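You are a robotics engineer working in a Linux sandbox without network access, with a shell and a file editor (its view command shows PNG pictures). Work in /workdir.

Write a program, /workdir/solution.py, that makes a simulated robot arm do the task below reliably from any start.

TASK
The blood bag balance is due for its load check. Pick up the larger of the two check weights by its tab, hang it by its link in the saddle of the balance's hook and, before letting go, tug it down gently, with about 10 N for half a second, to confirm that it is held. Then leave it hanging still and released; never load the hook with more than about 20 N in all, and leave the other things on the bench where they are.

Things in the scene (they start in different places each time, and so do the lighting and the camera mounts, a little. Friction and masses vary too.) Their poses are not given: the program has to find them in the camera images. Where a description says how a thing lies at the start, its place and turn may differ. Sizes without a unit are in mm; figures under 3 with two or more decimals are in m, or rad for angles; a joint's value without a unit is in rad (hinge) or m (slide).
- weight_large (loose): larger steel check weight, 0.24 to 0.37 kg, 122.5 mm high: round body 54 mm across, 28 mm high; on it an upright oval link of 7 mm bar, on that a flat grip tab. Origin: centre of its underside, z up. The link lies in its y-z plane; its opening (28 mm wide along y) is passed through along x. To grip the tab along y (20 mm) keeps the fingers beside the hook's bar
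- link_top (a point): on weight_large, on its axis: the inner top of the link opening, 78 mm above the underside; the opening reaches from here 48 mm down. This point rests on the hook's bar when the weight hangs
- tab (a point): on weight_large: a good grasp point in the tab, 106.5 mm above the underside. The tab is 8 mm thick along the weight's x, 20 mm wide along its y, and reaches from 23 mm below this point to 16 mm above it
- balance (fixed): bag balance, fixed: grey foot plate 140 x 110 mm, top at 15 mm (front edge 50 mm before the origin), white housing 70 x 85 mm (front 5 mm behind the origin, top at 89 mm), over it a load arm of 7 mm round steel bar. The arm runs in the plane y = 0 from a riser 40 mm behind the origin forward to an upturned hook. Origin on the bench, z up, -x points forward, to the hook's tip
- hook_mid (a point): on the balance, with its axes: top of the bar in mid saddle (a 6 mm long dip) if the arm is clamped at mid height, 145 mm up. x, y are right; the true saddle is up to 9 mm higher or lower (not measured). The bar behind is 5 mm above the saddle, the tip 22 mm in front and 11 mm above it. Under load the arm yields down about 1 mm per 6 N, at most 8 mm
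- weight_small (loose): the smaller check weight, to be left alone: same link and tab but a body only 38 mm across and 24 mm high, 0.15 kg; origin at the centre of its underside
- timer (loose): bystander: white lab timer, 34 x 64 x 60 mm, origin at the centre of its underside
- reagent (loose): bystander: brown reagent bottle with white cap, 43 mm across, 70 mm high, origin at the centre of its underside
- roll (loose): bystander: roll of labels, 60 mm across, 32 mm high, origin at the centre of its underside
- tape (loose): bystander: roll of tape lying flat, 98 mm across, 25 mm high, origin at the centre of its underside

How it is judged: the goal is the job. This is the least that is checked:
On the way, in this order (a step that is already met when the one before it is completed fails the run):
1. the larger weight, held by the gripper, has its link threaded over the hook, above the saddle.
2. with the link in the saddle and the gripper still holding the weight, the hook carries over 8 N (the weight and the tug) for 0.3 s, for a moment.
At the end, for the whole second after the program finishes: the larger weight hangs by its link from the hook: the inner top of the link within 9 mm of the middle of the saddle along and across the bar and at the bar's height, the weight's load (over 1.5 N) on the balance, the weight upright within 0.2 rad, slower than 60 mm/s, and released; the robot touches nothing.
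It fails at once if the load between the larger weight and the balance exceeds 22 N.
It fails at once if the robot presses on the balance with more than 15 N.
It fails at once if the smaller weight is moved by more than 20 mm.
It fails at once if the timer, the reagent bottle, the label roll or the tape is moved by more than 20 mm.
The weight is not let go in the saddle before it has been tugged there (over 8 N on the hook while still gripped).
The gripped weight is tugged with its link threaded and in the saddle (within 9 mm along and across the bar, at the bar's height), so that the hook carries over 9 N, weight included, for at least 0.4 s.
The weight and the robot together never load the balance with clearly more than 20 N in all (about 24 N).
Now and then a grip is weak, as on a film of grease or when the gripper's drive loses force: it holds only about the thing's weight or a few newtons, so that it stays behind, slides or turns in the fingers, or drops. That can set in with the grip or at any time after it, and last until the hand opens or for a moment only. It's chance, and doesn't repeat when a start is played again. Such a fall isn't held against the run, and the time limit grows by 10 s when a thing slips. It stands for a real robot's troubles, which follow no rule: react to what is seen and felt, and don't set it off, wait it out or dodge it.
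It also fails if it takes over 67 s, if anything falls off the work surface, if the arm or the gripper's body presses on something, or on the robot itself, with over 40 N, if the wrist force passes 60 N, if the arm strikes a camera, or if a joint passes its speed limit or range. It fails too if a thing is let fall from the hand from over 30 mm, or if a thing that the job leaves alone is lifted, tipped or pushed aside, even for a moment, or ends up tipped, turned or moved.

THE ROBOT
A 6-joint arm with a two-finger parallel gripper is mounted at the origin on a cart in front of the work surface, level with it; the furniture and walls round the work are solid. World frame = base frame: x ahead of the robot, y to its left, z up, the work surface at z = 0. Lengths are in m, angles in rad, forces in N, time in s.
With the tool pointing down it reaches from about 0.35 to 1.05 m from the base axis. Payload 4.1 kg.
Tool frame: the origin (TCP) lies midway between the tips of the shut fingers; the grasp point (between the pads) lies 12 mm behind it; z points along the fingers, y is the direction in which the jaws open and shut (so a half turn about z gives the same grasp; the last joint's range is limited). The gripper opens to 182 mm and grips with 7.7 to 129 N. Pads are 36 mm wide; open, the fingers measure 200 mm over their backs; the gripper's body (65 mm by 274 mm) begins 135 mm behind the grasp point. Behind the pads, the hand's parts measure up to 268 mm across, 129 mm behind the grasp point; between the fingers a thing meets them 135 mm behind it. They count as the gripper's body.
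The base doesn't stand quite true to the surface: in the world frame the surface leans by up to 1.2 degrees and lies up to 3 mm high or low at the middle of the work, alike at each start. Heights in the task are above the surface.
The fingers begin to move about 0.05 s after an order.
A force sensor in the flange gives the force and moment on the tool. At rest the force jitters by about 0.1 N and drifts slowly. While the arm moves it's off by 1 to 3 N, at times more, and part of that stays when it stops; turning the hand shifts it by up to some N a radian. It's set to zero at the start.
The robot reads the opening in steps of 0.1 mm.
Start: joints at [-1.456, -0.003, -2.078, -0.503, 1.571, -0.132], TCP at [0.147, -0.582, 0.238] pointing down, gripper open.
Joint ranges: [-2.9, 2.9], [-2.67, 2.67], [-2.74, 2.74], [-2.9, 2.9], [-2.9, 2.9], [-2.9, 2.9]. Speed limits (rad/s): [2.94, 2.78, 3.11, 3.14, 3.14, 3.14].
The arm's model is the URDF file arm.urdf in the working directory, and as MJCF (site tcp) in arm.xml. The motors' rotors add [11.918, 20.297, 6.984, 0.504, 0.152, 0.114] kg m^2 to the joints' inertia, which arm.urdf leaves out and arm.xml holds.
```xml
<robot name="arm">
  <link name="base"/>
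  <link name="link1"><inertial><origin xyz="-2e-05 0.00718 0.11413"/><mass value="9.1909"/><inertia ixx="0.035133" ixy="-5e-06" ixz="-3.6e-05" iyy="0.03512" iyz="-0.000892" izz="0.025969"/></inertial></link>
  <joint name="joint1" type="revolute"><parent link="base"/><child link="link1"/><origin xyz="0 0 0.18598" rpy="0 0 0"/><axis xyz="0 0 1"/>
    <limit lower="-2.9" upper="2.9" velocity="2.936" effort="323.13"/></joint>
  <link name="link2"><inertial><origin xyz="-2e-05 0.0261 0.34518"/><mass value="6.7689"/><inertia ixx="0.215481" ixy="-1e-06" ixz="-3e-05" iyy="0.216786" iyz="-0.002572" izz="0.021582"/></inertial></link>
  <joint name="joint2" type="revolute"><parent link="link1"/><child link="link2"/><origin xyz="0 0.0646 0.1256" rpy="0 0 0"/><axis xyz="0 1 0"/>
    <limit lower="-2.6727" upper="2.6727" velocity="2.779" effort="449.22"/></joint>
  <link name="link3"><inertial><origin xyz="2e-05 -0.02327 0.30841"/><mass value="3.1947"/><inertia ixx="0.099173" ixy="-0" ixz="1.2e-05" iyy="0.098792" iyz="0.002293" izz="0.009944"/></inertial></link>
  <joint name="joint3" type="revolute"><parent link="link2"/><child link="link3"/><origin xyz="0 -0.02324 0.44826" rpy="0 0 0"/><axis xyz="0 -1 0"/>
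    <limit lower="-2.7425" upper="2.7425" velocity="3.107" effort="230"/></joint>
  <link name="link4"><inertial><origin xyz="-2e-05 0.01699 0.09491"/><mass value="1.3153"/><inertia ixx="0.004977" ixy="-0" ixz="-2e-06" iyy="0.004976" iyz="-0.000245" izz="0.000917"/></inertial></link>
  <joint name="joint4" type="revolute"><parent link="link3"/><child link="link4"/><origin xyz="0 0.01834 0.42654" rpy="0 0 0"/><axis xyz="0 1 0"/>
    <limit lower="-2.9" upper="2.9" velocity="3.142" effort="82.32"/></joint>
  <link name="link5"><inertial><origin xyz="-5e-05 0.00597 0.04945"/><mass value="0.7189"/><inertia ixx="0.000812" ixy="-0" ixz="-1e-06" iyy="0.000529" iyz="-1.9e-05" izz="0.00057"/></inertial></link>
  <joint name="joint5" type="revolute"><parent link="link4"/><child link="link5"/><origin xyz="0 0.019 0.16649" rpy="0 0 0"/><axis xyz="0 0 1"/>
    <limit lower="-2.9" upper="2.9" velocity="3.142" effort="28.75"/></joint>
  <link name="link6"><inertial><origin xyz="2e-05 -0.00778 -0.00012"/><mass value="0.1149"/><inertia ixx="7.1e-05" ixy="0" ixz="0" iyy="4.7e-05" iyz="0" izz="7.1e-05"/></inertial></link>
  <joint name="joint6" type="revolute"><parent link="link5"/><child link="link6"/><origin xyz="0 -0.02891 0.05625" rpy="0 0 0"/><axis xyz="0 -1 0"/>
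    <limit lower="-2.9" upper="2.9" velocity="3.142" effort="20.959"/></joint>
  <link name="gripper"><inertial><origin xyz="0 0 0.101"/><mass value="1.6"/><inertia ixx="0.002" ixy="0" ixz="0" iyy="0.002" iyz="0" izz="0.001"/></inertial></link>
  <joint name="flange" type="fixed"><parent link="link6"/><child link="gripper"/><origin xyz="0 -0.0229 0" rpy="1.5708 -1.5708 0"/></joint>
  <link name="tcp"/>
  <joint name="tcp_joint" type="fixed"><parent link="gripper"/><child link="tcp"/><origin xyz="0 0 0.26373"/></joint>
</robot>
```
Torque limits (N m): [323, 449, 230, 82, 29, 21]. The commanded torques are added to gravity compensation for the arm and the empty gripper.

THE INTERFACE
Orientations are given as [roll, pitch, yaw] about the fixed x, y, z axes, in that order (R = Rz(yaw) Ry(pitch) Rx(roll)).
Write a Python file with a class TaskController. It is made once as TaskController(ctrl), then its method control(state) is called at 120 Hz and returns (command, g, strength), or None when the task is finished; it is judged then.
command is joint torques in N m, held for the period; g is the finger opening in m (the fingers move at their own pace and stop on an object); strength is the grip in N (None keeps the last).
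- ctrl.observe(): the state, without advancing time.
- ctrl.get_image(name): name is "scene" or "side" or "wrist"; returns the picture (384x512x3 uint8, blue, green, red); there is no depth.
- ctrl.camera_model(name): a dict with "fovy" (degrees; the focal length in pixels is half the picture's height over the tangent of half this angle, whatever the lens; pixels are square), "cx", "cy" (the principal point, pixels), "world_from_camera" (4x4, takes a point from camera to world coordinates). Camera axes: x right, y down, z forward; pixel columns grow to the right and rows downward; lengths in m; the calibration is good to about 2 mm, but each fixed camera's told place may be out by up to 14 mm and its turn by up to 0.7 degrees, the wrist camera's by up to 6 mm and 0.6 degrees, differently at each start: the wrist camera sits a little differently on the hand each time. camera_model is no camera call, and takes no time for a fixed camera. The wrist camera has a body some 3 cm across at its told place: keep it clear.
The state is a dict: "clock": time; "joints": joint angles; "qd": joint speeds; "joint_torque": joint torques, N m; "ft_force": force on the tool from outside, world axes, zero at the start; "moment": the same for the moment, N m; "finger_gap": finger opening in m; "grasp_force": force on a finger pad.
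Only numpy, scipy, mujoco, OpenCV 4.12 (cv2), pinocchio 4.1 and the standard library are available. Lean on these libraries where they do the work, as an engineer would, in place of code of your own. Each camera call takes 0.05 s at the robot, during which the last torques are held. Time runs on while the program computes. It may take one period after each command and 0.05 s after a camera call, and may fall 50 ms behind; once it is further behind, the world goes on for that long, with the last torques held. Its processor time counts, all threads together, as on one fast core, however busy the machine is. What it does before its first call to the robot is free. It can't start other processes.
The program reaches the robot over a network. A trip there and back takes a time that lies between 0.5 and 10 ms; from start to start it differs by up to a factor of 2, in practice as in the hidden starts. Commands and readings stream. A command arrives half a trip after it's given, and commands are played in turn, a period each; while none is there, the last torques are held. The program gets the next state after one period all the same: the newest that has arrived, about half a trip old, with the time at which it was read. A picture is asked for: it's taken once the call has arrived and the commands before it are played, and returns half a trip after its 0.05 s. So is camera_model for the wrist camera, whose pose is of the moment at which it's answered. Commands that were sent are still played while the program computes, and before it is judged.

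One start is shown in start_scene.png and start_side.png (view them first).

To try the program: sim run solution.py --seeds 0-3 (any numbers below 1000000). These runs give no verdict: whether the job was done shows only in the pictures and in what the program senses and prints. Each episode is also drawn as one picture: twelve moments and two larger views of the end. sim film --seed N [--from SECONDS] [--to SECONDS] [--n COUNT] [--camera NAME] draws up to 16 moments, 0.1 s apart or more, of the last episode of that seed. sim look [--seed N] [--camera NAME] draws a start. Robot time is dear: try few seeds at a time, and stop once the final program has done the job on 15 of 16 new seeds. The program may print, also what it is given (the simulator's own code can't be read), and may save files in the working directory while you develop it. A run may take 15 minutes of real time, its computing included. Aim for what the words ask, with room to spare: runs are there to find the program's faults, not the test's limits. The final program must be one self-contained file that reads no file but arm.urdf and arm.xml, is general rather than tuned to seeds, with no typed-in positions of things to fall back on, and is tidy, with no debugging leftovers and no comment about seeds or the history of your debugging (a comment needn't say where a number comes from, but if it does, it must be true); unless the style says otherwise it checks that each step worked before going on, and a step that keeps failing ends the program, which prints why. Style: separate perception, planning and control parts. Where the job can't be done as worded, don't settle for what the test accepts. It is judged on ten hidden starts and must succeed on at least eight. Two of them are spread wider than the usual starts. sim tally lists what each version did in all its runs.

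View /workdir/start_scene.png

View /workdir/start_side.png

```bash
cd /workdir; ls -la; cat arm.xml; sim --help; nproc; python -V
```

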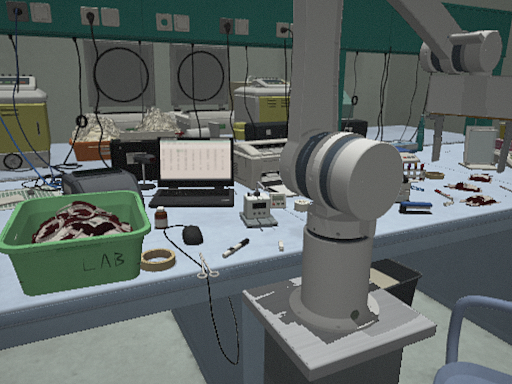

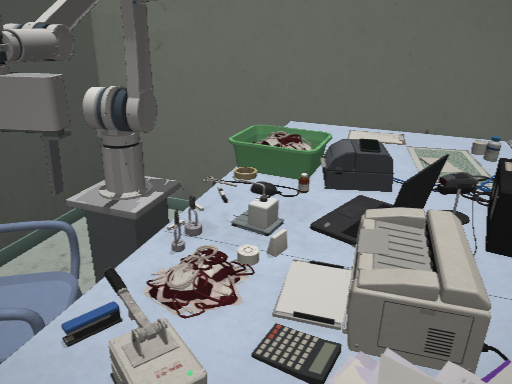

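```text
total 600
drwxr-xr-x  3 agent agent   4096 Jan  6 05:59 .
drwxr-xr-x 23 root  root    4096 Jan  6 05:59 ..
-rw-r--r--  1 agent agent   3058 Jan  1  1970 arm.urdf
-rw-r--r--  1 agent agent   2097 Jan  1  1970 arm.xml
drwxr-xr-x  2 agent agent   4096 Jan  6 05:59 pics
-rw-r--r--  1 agent agent 343945 Jan  1  1970 start_scene.png
-rw-r--r--  1 agent agent 248378 Jan  1  1970 start_side.png
<mujoco model="arm">
  <compiler angle="radian" eulerseq="XYZ"/>
  <worldbody>
    <body name="link1" pos="0 0 0.18598" euler="0 0 0">
      <joint name="joint1" axis="0 0 1" range="-2.9 2.9" armature="11.9"/>
      <inertial pos="-2e-05 0.00718 0.11413" mass="9.1909" fullinertia="0.035133 0.03512 0.025969 -5e-06 -3.6e-05 -0.000892"/>
      <body name="link2" pos="0 0.0646 0.1256" euler="0 0 0">
        <joint name="joint2" axis="0 1 0" range="-2.6727 2.6727" armature="20.3"/>
        <inertial pos="-2e-05 0.0261 0.34518" mass="6.7689" fullinertia="0.215481 0.216786 0.021582 -1e-06 -3e-05 -0.002572"/>
        <body name="link3" pos="0 -0.02324 0.44826" euler="0 0 0">
          <joint name="joint3" axis="0 -1 0" range="-2.7425 2.7425" armature="6.98"/>
          <inertial pos="2e-05 -0.02327 0.30841" mass="3.1947" fullinertia="0.099173 0.098792 0.009944 -0 1.2e-05 0.002293"/>
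          <body name="link4" pos="0 0.01834 0.42654" euler="0 0 0">
            <joint name="joint4" axis="0 1 0" range="-2.9 2.9" armature="0.504"/>
            <inertial pos="-2e-05 0.01699 0.09491" mass="1.3153" fullinertia="0.004977 0.004976 0.000917 -0 -2e-06 -0.000245"/>
            <body name="link5" pos="0 0.019 0.16649" euler="0 0 0">
              <joint name="joint5" axis="0 0 1" range="-2.9 2.9" armature="0.152"/>
              <inertial pos="-5e-05 0.00597 0.04945" mass="0.7189" fullinertia="0.000812 0.000529 0.00057 -0 -1e-06 -1.9e-05"/>
              <body name="link6" pos="0 -0.02891 0.05625" euler="0 0 0">
                <joint name="joint6" axis="0 -1 0" range="-2.9 2.9" armature="0.114"/>
                <inertial pos="2e-05 -0.00778 -0.00012" mass="0.1149" fullinertia="7.1e-05 4.7e-05 7.1e-05 0 0 0"/>
                <body name="gripper" pos="0 -0.0229 0" euler="1.5708 -1.5708 0">
                  <inertial pos="0 0 0.101" mass="1.6" diaginertia="0.002 0.002 0.001"/>
                  <site name="tcp" pos="0 0 0.26373"/>
                </body>
              </body>
            </body>
          </body>
        </body>
      </body>
    </body>
  </worldbody>
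</mujoco>usage: sim [-h] {run,look,film,tally} ...

positional arguments:
  {run,look,film,tally}

options:
  -h, --help            show this help message and exit
4
Python 3.13.15
```

```bash
cd /workdir; for c in run look film tally; do sim $c --help; done; sim look --seed 1 --camera side; sim look --seed 2 --camera wrist; ls pics; sim tally
```

```text
usage: sim run [-h] [--seeds SEEDS] [--film] program

positional arguments:
  program

options:
  -h, --help     show this help message and exit
  --seeds SEEDS
  --film
usage: sim look [-h] [--seed SEED] [--camera CAMERA]

options:
  -h, --help       show this help message and exit
  --seed SEED
  --camera CAMERA
usage: sim film [-h] [--seed SEED] [--from START] [--to STOP] [--n N]
                [--camera CAMERA]

options:
  -h, --help       show this help message and exit
  --seed SEED
  --from START
  --to STOP
  --n N
  --camera CAMERA
usage: sim tally [-h] [program]

positional arguments:
  program

options:
  -h, --help  show this help message and exit
picture: /workdir/pics/look_1.png
picture: /workdir/pics/look_2.png
look_1.png
look_2.png
no runs yet
```

View /workdir/pics/look_1.png

View /workdir/pics/look_2.png

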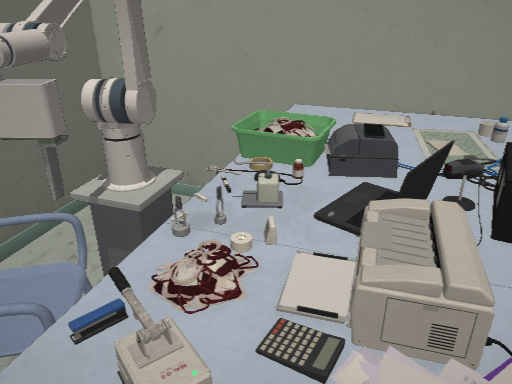

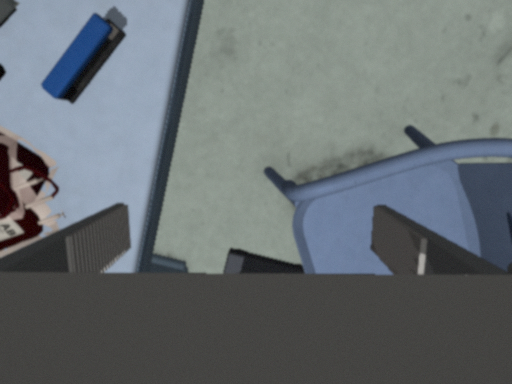

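```bash
mkdir -p /workdir/dev && cd /workdir && cat > dev/p0.py <<'E'
import numpy as np, cv2, pickle
np.set_printoptions(precision=4,suppress=True)
class TaskController:
    def __init__(s,ctrl):
        s.c=ctrl; print(ctrl.observe()); s.n=0
        for n in ("scene","side","wrist"):
            print(n,ctrl.camera_model(n),ctrl.observe()['clock'])
    def control(s,st):
        s.n+=1
        if s.n%10==0: print(st)
        if s.n>30: return None
        return np.zeros(6),0.1,20
E
sim run dev/p0.py --seeds 0
```

```text
seed 0: ran (1.55 s)
  peaks (forces smoothed over 0.04 s; joint_speed as a share of its limit): {'wrist_N': 0.09, 'joint_speed': 0.0}
  printed:
    {'clock': 0.0, 'joints': array([-1.4555, -0.003 , -2.0783, -0.5032,  1.5708, -0.1315]), 'qd': array([ 0.0004, -0.0002, -0.0009, -0.0004, -0.0007, -0.    ]), 'joint_torque': array([  0.3429, -28.8454,  28.5174,  -6.4561,   0.0169,   0.0053]), 'ft_force': array([0., 0., 0.]), 'moment': array([-0.0001, -0.0011,  0.0006]), 'grasp_force': 0.0, 'finger_gap': 0.18216000000000002}
    scene {'fovy': 51.47916708125764, 'cx': 256.7869603051056, 'cy': 192.07760394958942, 'world_from_camera': array([[-0.4672, -0.2427,  0.8501, -0.6305],
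           [-0.8839,  0.1487, -0.4433,  0.5044],
           [-0.0188, -0.9586, -0.2841,  0.4865],
           [ 0.    ,  0.    ,  0.    ,  1.    ]])} 0.0
    side {'fovy': 49.64286025987144, 'cx': 252.81057836236826, 'cy': 186.51083900452997, 'world_from_camera': array([[ 0.9465,  0.0983, -0.3074,  0.9427],
           [ 0.3209, -0.3881,  0.8639, -1.2117],
           [-0.0344, -0.9164, -0.3989,  0.6343],
           [ 0.    ,  0.    ,  0.    ,  1.    ]])} 0.0
    wrist {'fovy': 59.336830069436374, 'cx': 259.7421361852478, 'cy': 193.10029570233505, 'world_from_camera': array([[-0.9699, -0.2391, -0.0473,  0.1564],
           [-0.2437,  0.9519,  0.1855, -0.6503],
           [ 0.0007,  0.1914, -0.9815,  0.4816],
           [ 0.    ,  0.    ,  0.    ,  1.    ]])} 0.0
    {'clock': 0.075, 'joints': array([-1.4555, -0.003 , -2.0784, -0.5032,  1.5708, -0.1315]), 'qd': array([-0.    , -0.0004,  0.0004, -0.0001,  0.0002,  0.0002]), 'joint_torque': array([  0.3326, -28.9291,  28.6176,  -6.4951,   0.0258,   0.0034]), 'ft_force': array([ 0.0324,  0.0159, -0.234 ]), 'moment': array([0.0023, 0.0007, 0.0008]), 'grasp_force': 0.0, 'finger_gap': 0.180288}
    {'clock': 0.1583, 'joints': array([-1.4555, -0.003 , -2.0784, -0.5032,  1.5708, -0.1315]), 'qd': array([ 0.0004,  0.    ,  0.0004,  0.    , -0.0004,  0.    ]), 'joint_torque': array([  0.3169, -28.9137,  28.6206,  -6.5357,   0.0198,   0.0095]), 'ft_force': array([-0.1209,  0.078 , -0.2609]), 'moment': array([0.0034, 0.0064, 0.005 ]), 'grasp_force': 0.0, 'finger_gap': 0.16488}
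    {'clock': 0.2417, 'joints': array([-1.4555, -0.003 , -2.0784, -0.5032,  1.5708, -0.1315]), 'qd': array([ 0.001 , -0.0001,  0.0009, -0.0003,  0.0002,  0.0001]), 'joint_torque': array([  0.3192, -28.9201,  28.6455,  -6.5115,   0.0007,  -0.0178]), 'ft_force': array([ 0.0333, -0.0269, -0.0447]), 'moment': array([0.0029, 0.0122, 0.0063]), 'grasp_force': 0.0, 'finger_gap': 0.144864}
seed 0 drawn, picture: /workdir/pics/film_1_0.png
1 run
```

```bash
cd /workdir && cat > dev/a.py <<'E'
import numpy as np, pinocchio as pin
np.set_printoptions(precision=4,suppress=True)
m=pin.buildModelFromUrdf('arm.urdf');d=m.createData()
q=np.array([-1.4555, -0.003 , -2.0783, -0.5032,  1.5708, -0.1315])
pin.framesForwardKinematics(m,d,q);T=d.oMf[m.getFrameId('tcp')].homogeneous;print(T)
W=np.array([[-0.9699, -0.2391, -0.0473,  0.1564],[-0.2437,  0.9519,  0.1855, -0.6503],[ 0.0007,  0.1914, -0.9815,  0.4816],[0,0,0,1]])
print(np.linalg.inv(T)@W)
S=np.array([[ 0.9465,  0.0983, -0.3074,  0.9427],[ 0.3209, -0.3881,  0.8639, -1.2117],[-0.0344, -0.9164, -0.3989,  0.6343],[0,0,0,1]])
f=192/np.tan(np.radians(49.64/2))
for n,u,v,z in [('wl',193,230,.01),('ws',178,247,.01),('bal',258,222,.01),('roll',248,256,.02),('timer',277,247,.02),('tape',245,175,.01),('reag',304,188,.02),('laptop',315,226,0),('laptoptop',445,157,.22),('printer',360,290,0),('bin',310,175,0),('mouse',263,190,.01)]:
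    r=S[:3,:3]@[(u-252.8)/f,(v-186.5)/f,1];print(n,S[:3,3]+r*(z-S[2,3])/r[2])
E
python dev/a.py; for s in 3 4 5 6; do sim look --seed $s --camera side; done; python -c "
import cv2,numpy as np
im=[cv2.resize(cv2.imread(f'pics/look_{s}.png')[130:290,140:350],None,fx=3.5,fy=3.5,interpolation=cv2.INTER_CUBIC) for s in (3,4,5,6)]
cv2.imwrite('dev/v.png',np.vstack([np.hstack(im[:2]),np.hstack(im[2:])]))"
```

View /workdir/dev/v.png

```text
[[ 0.2443 -0.9697 -0.0001  0.1466]
 [-0.9697 -0.2443  0.0013 -0.5814]
 [-0.0013 -0.0002 -1.      0.2378]
 [ 0.      0.      0.      1.    ]]
[[-0.0006 -0.9817 -0.1902  0.0689]
 [ 1.     -0.0007  0.0007  0.0072]
 [-0.0009 -0.1901  0.9817 -0.2439]
 [ 0.      0.      0.      1.    ]]
wl [ 0.3904 -0.2217  0.01  ]
ws [ 0.3927 -0.3225  0.01  ]
bal [ 0.5674 -0.1208  0.01  ]
roll [ 0.6067 -0.3266  0.02  ]
timer [ 0.6693 -0.2622  0.02  ]
tape [0.3937 0.2426 0.01  ]
reag [0.6551 0.1517 0.02  ]
laptop [ 0.741  -0.0818  0.    ]
laptoptop [1.0894 0.0204 0.22  ]
printer [ 0.9043 -0.3643  0.    ]
bin [0.6413 0.3292 0.    ]
mouse [0.5086 0.119  0.01  ]
picture: /workdir/pics/look_3.png
picture: /workdir/pics/look_4.png
picture: /workdir/pics/look_5.png
picture: /workdir/pics/look_6.png
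```

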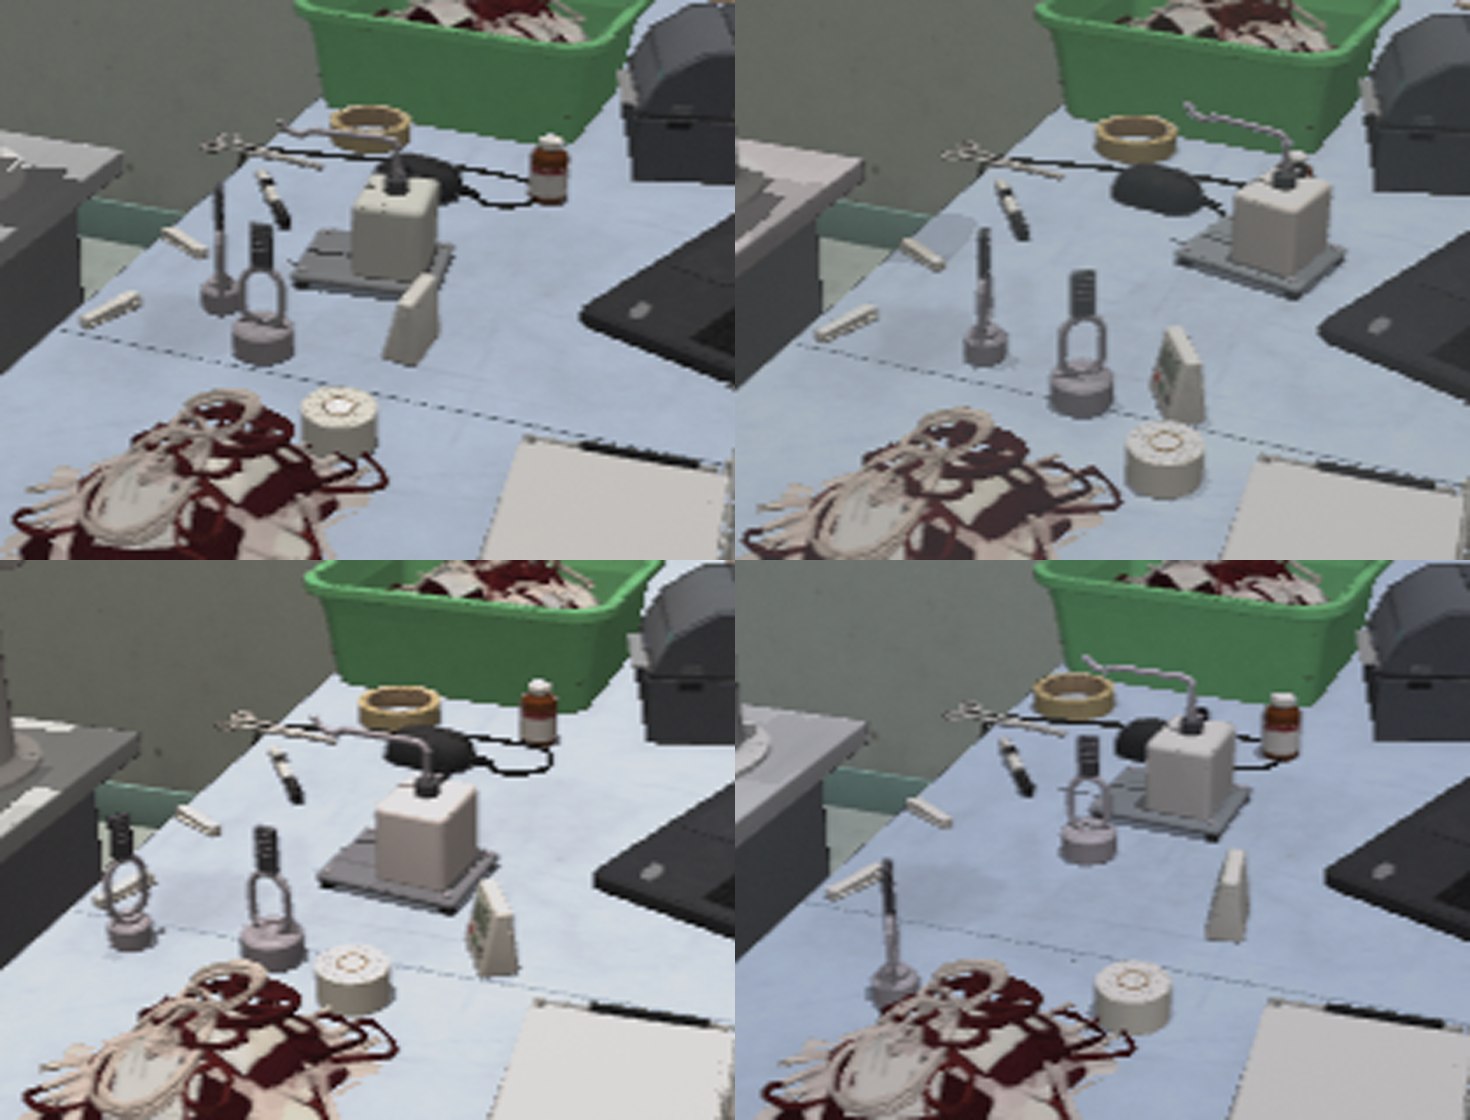

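```bash
cd /workdir && cat > dev/p1.py <<'E'
import numpy as np, cv2, pickle, pinocchio as pin, time
from scipy.spatial.transform import Rotation as Rot
np.set_printoptions(precision=4,suppress=True,linewidth=150)
DT=1/120
ROTOR=np.array([11.918, 20.297, 6.984, 0.504, 0.152, 0.114])
def pose(p,R):
    T=np.eye(4);T[:3,:3]=R;T[:3,3]=p;return T
def down(yaw): return Rot.from_euler('xyz',[np.pi,0,yaw]).as_matrix()
class TaskController:
    def __init__(s,ctrl):
        s.m=pin.buildModelFromUrdf('arm.urdf');s.m.armature[:]=ROTOR;s.m.gravity.setZero();s.d=s.m.createData();s.f=s.m.getFrameId('tcp')
        s.c=ctrl;s.st=ctrl.observe();s.q=s.st['joints'].copy();s.v=np.zeros(6);s.a=np.zeros(6);s.I=np.zeros(6)
        s.g=0.182;s.log=[];s.views=[];s.job=s.run()
    def fk(s,q):
        pin.framesForwardKinematics(s.m,s.d,q);return s.d.oMf[s.f].homogeneous.copy()
    def ik(s,T,q):
        for i in range(100):
            C=s.fk(q);e=np.r_[T[:3,3]-C[:3,3],pin.log3(T[:3,:3]@C[:3,:3].T)]
            if np.abs(e).max()<1e-6:break
            J=pin.computeFrameJacobian(s.m,s.d,q,s.f,pin.LOCAL_WORLD_ALIGNED)
            dq=np.linalg.solve(J.T@J+1e-5*np.eye(6),J.T@e);q=q+dq/max(1,np.abs(dq).max()/.3)
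        return q
    def move(s,T):
        q0=s.q.copy();D=s.ik(T,q0)-q0;dur=max(np.abs(D).max()*1.875/1.6,np.sqrt(np.abs(D).max()*5.8/4),.5);t0=s.st['clock']
        while True:
            u=min(1,(s.st['clock']-t0)/dur)
            s.q=q0+D*(10*u**3-15*u**4+6*u**5);s.v=D*30*u*u*(1-u)**2/dur;s.a=D*60*u*(1-u)*(1-2*u)/dur**2
            yield
            if u>=1:break
    def wait(s,t):
        t0=s.st['clock']
        while s.st['clock']<t0+t: yield
    def snap(s,n='wrist'):
        im=s.c.get_image(n);cm=s.c.camera_model(n);T=s.fk(s.st['joints'])
        s.views.append(dict(n=n,im=im,cm=cm,T=T,q=s.st['joints'],gap=s.st['finger_gap']))
        if n=='wrist':print(round(s.st['clock'],2),s.q,(s.q-s.st['joints'])*1e3,(np.linalg.inv(T)@cm['world_from_camera'])[:3,3],s.st['ft_force'])
    def run(s):
        s.snap('side');s.snap('scene')
        def aim(p,yaw,tilt,d):
            R=down(yaw)@Rot.from_euler('y',tilt).as_matrix();return pose(np.array(p)-R[:,2]*d,R)
        for T in [pose([.45,-.28,.33],down(-.3)),pose([.5,-.1,.33],down(0)),pose([.5,-.18,.42],down(0)),
                  aim([.52,-.08,.1],1.4,-.5,.16),aim([.52,-.08,.1],-1.4,-.5,.16),aim([.52,-.08,.1],0,0,.13),aim([.45,-.27,.06],0,-.4,.18),aim([.45,-.27,.06],-1.5,-.4,.18),aim([.45,-.27,.06],0,0,.16)]:
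            yield from s.move(T);yield from s.wait(.3);s.snap();yield from s.wait(.05)
        s.g=.05;yield from s.wait(.8);s.snap()
        pickle.dump((s.views,s.log),open('dev/d_%d.pkl'%int(abs(s.views[0]['cm']['cx'])*1000),'wb'))
    def control(s,st):
        s.st=st
        try:next(s.job)
        except StopIteration:return None
        e=s.q-st['joints'];w=np.array([22,22,22,26,28,28.])
        s.I+=e*DT*w*w*4
        acc=s.a+w*w*e+1.6*w*(s.v-st['qd'])+s.I
        tau=pin.rnea(s.m,s.d,st['joints'],s.v,acc).copy()
        s.log.append(np.r_[st['clock'],s.q,s.v,s.a,st['joints'],st['qd'],tau,st['ft_force'],st['joint_torque']])
        return tau,s.g,30
E
sim run dev/p1.py --seeds 3-4; ls dev
```

```text
seed 3: ran (15.97 s)
  peaks (forces smoothed over 0.04 s; joint_speed as a share of its limit): {'wrist_N': 7.7, 'joint_speed': 0.51}
  printed:
    1.36 [-0.7056 -0.2556 -2.0624 -0.236   1.5708 -0.4056] [-3.5144  0.4897 -0.0534 -1.1187  0.0058  1.0348] [ 0.0689  0.0072 -0.244 ] [-1.2903 -0.5031 -1.2287]
    2.44 [-0.3524 -0.3062 -2.0979 -0.2209  1.5708 -0.3524] [-2.5058  0.1094 -0.0147 -0.3794  0.0083  0.2711] [ 0.0689  0.0072 -0.244 ] [-2.5421 -0.8371 -0.8375]
    3.4 [-0.4942 -0.2795 -1.8665 -0.0162  1.5708 -0.4942] [ 0.9313  0.0255 -1.1176 -2.2295 -0.0001 -0.2028] [ 0.0689  0.0072 -0.244 ] [-1.7491 -0.2878 -1.03  ]
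    4.82 [ 0.1166 -0.0463 -2.1264 -0.3556  1.0931 -1.246 ] [-2.9582 -0.4678  0.8735  1.8279  4.2562  3.3358] [ 0.0689  0.0073 -0.244 ] [-2.8947 -1.9665  0.291 ]
    7.49 [-0.6232  0.0645 -1.8927 -0.0148  1.9135  0.7118] [ 0.7921 -0.0496 -0.1928 -0.4085 -1.4226 -1.8641] [ 0.0689  0.0072 -0.244 ] [-0.1388 -0.9729 -0.4273]
    9.08 [-0.3028 -0.168  -2.2481 -0.5094  1.5708 -0.3028] [-1.2067  0.4144  1.1214  2.1183  2.2683  3.4496] [ 0.0689  0.0073 -0.244 ] [-2.0779  0.2451 -0.7225]
    10.32 [-0.5107  0.1967 -1.7528 -0.0253  1.3793 -0.4764] [ 1.1436 -0.9488 -2.3853 -2.993   0.9078  0.9475] [ 0.0689  0.0072 -0.244 ] [-1.9535  0.4006 -0.2783]
    11.91 [-0.9046  0.1063 -1.8676 -0.0663  1.791   0.5578] [ 1.4256  0.2156  0.3197 -0.0313 -2.7214 -3.4896] [ 0.0689  0.0073 -0.244 ] [ 0.1221 -0.3314 -0.6634]
    13.75 [-0.691  -0.1569 -2.2663 -0.5386  1.5708 -0.691 ] [-0.5848  0.3505  0.9274  1.5643  1.072   3.1147] [ 0.0689  0.0073 -0.244 ] [-1.5334 -0.1968 -1.0824]
    14.62 [-0.691  -0.1569 -2.2663 -0.5386  1.5708 -0.691 ] [-0.5898  0.349   0.9258  1.5519  1.0737  3.1115] [ 0.0689  0.0073 -0.244 ] [-1.5542 -0.0896 -1.184 ]
seed 4: ran (15.98 s)
  peaks (forces smoothed over 0.04 s; joint_speed as a share of its limit): {'wrist_N': 7.69, 'joint_speed': 0.51}
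  printed:
    1.36 [-0.7056 -0.2556 -2.0624 -0.236   1.5708 -0.4056] [-3.5126  0.4992 -0.0467 -1.1     0.0146  1.028 ] [ 0.0689  0.0073 -0.244 ] [ 3.9213 -0.9664  0.1082]
    2.44 [-0.3524 -0.3062 -2.0979 -0.2209  1.5708 -0.3524] [-2.5318  0.1208 -0.0396 -0.3619  0.0057  0.278 ] [ 0.0689  0.0073 -0.244 ] [ 4.2802 -0.9835  0.2393]
    3.4 [-0.4942 -0.2795 -1.8665 -0.0162  1.5708 -0.4942] [ 0.9351  0.0103 -1.1383 -2.2306 -0.0035 -0.1932] [ 0.0689  0.0073 -0.244 ] [ 5.1949 -0.7492 -0.1598]
    4.83 [ 0.1166 -0.0463 -2.1264 -0.3556  1.0931 -1.246 ] [-2.9461 -0.5028  0.8488  1.8237  4.2562  3.3501] [ 0.0689  0.0073 -0.244 ] [ 7.5324  3.6766 -0.9552]
    7.49 [-0.6232  0.0645 -1.8927 -0.0148  1.9135  0.7118] [ 0.7837 -0.0414 -0.1947 -0.408  -1.4076 -1.8675] [ 0.0689  0.0073 -0.244 ] [ 0.8941  0.0735 -1.0257]
    9.09 [-0.3028 -0.168  -2.2481 -0.5094  1.5708 -0.3028] [-1.1873  0.4047  1.1158  2.1274  2.272   3.482 ] [ 0.0689  0.0073 -0.244 ] [ 4.9006 -1.5638 -0.2145]
    10.32 [-0.5107  0.1967 -1.7528 -0.0253  1.3793 -0.4764] [ 1.127  -0.9459 -2.3696 -3.0037  0.9046  0.9487] [ 0.0689  0.0073 -0.244 ] [ 5.9971 -0.5884 -1.0082]
    11.92 [-0.9046  0.1063 -1.8676 -0.0663  1.791   0.5578] [ 1.453   0.1807  0.3263 -0.0184 -2.706  -3.488 ] [ 0.0689  0.0073 -0.244 ] [ 0.5131  0.5648 -1.0505]
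    13.76 [-0.691  -0.1569 -2.2663 -0.5386  1.5708 -0.691 ] [-0.5869  0.3613  0.917   1.557   1.0894  3.113 ] [ 0.0689  0.0073 -0.244 ] [ 4.992  -1.0036 -0.0078]
    14.62 [-0.691  -0.1569 -2.2663 -0.5386  1.5708 -0.691 ] [-0.58    0.3576  0.9103  1.5632  1.1071  3.1155] [ 0.0689  0.0073 -0.244 ] [ 4.9903 -1.0017  0.0629]
seed 3 drawn, picture: /workdir/pics/film_3_3.png
seed 4 drawn, picture: /workdir/pics/film_3_4.png
2 run
a.py
d_252810.pkl
p0.py
p1.py
v.png
```

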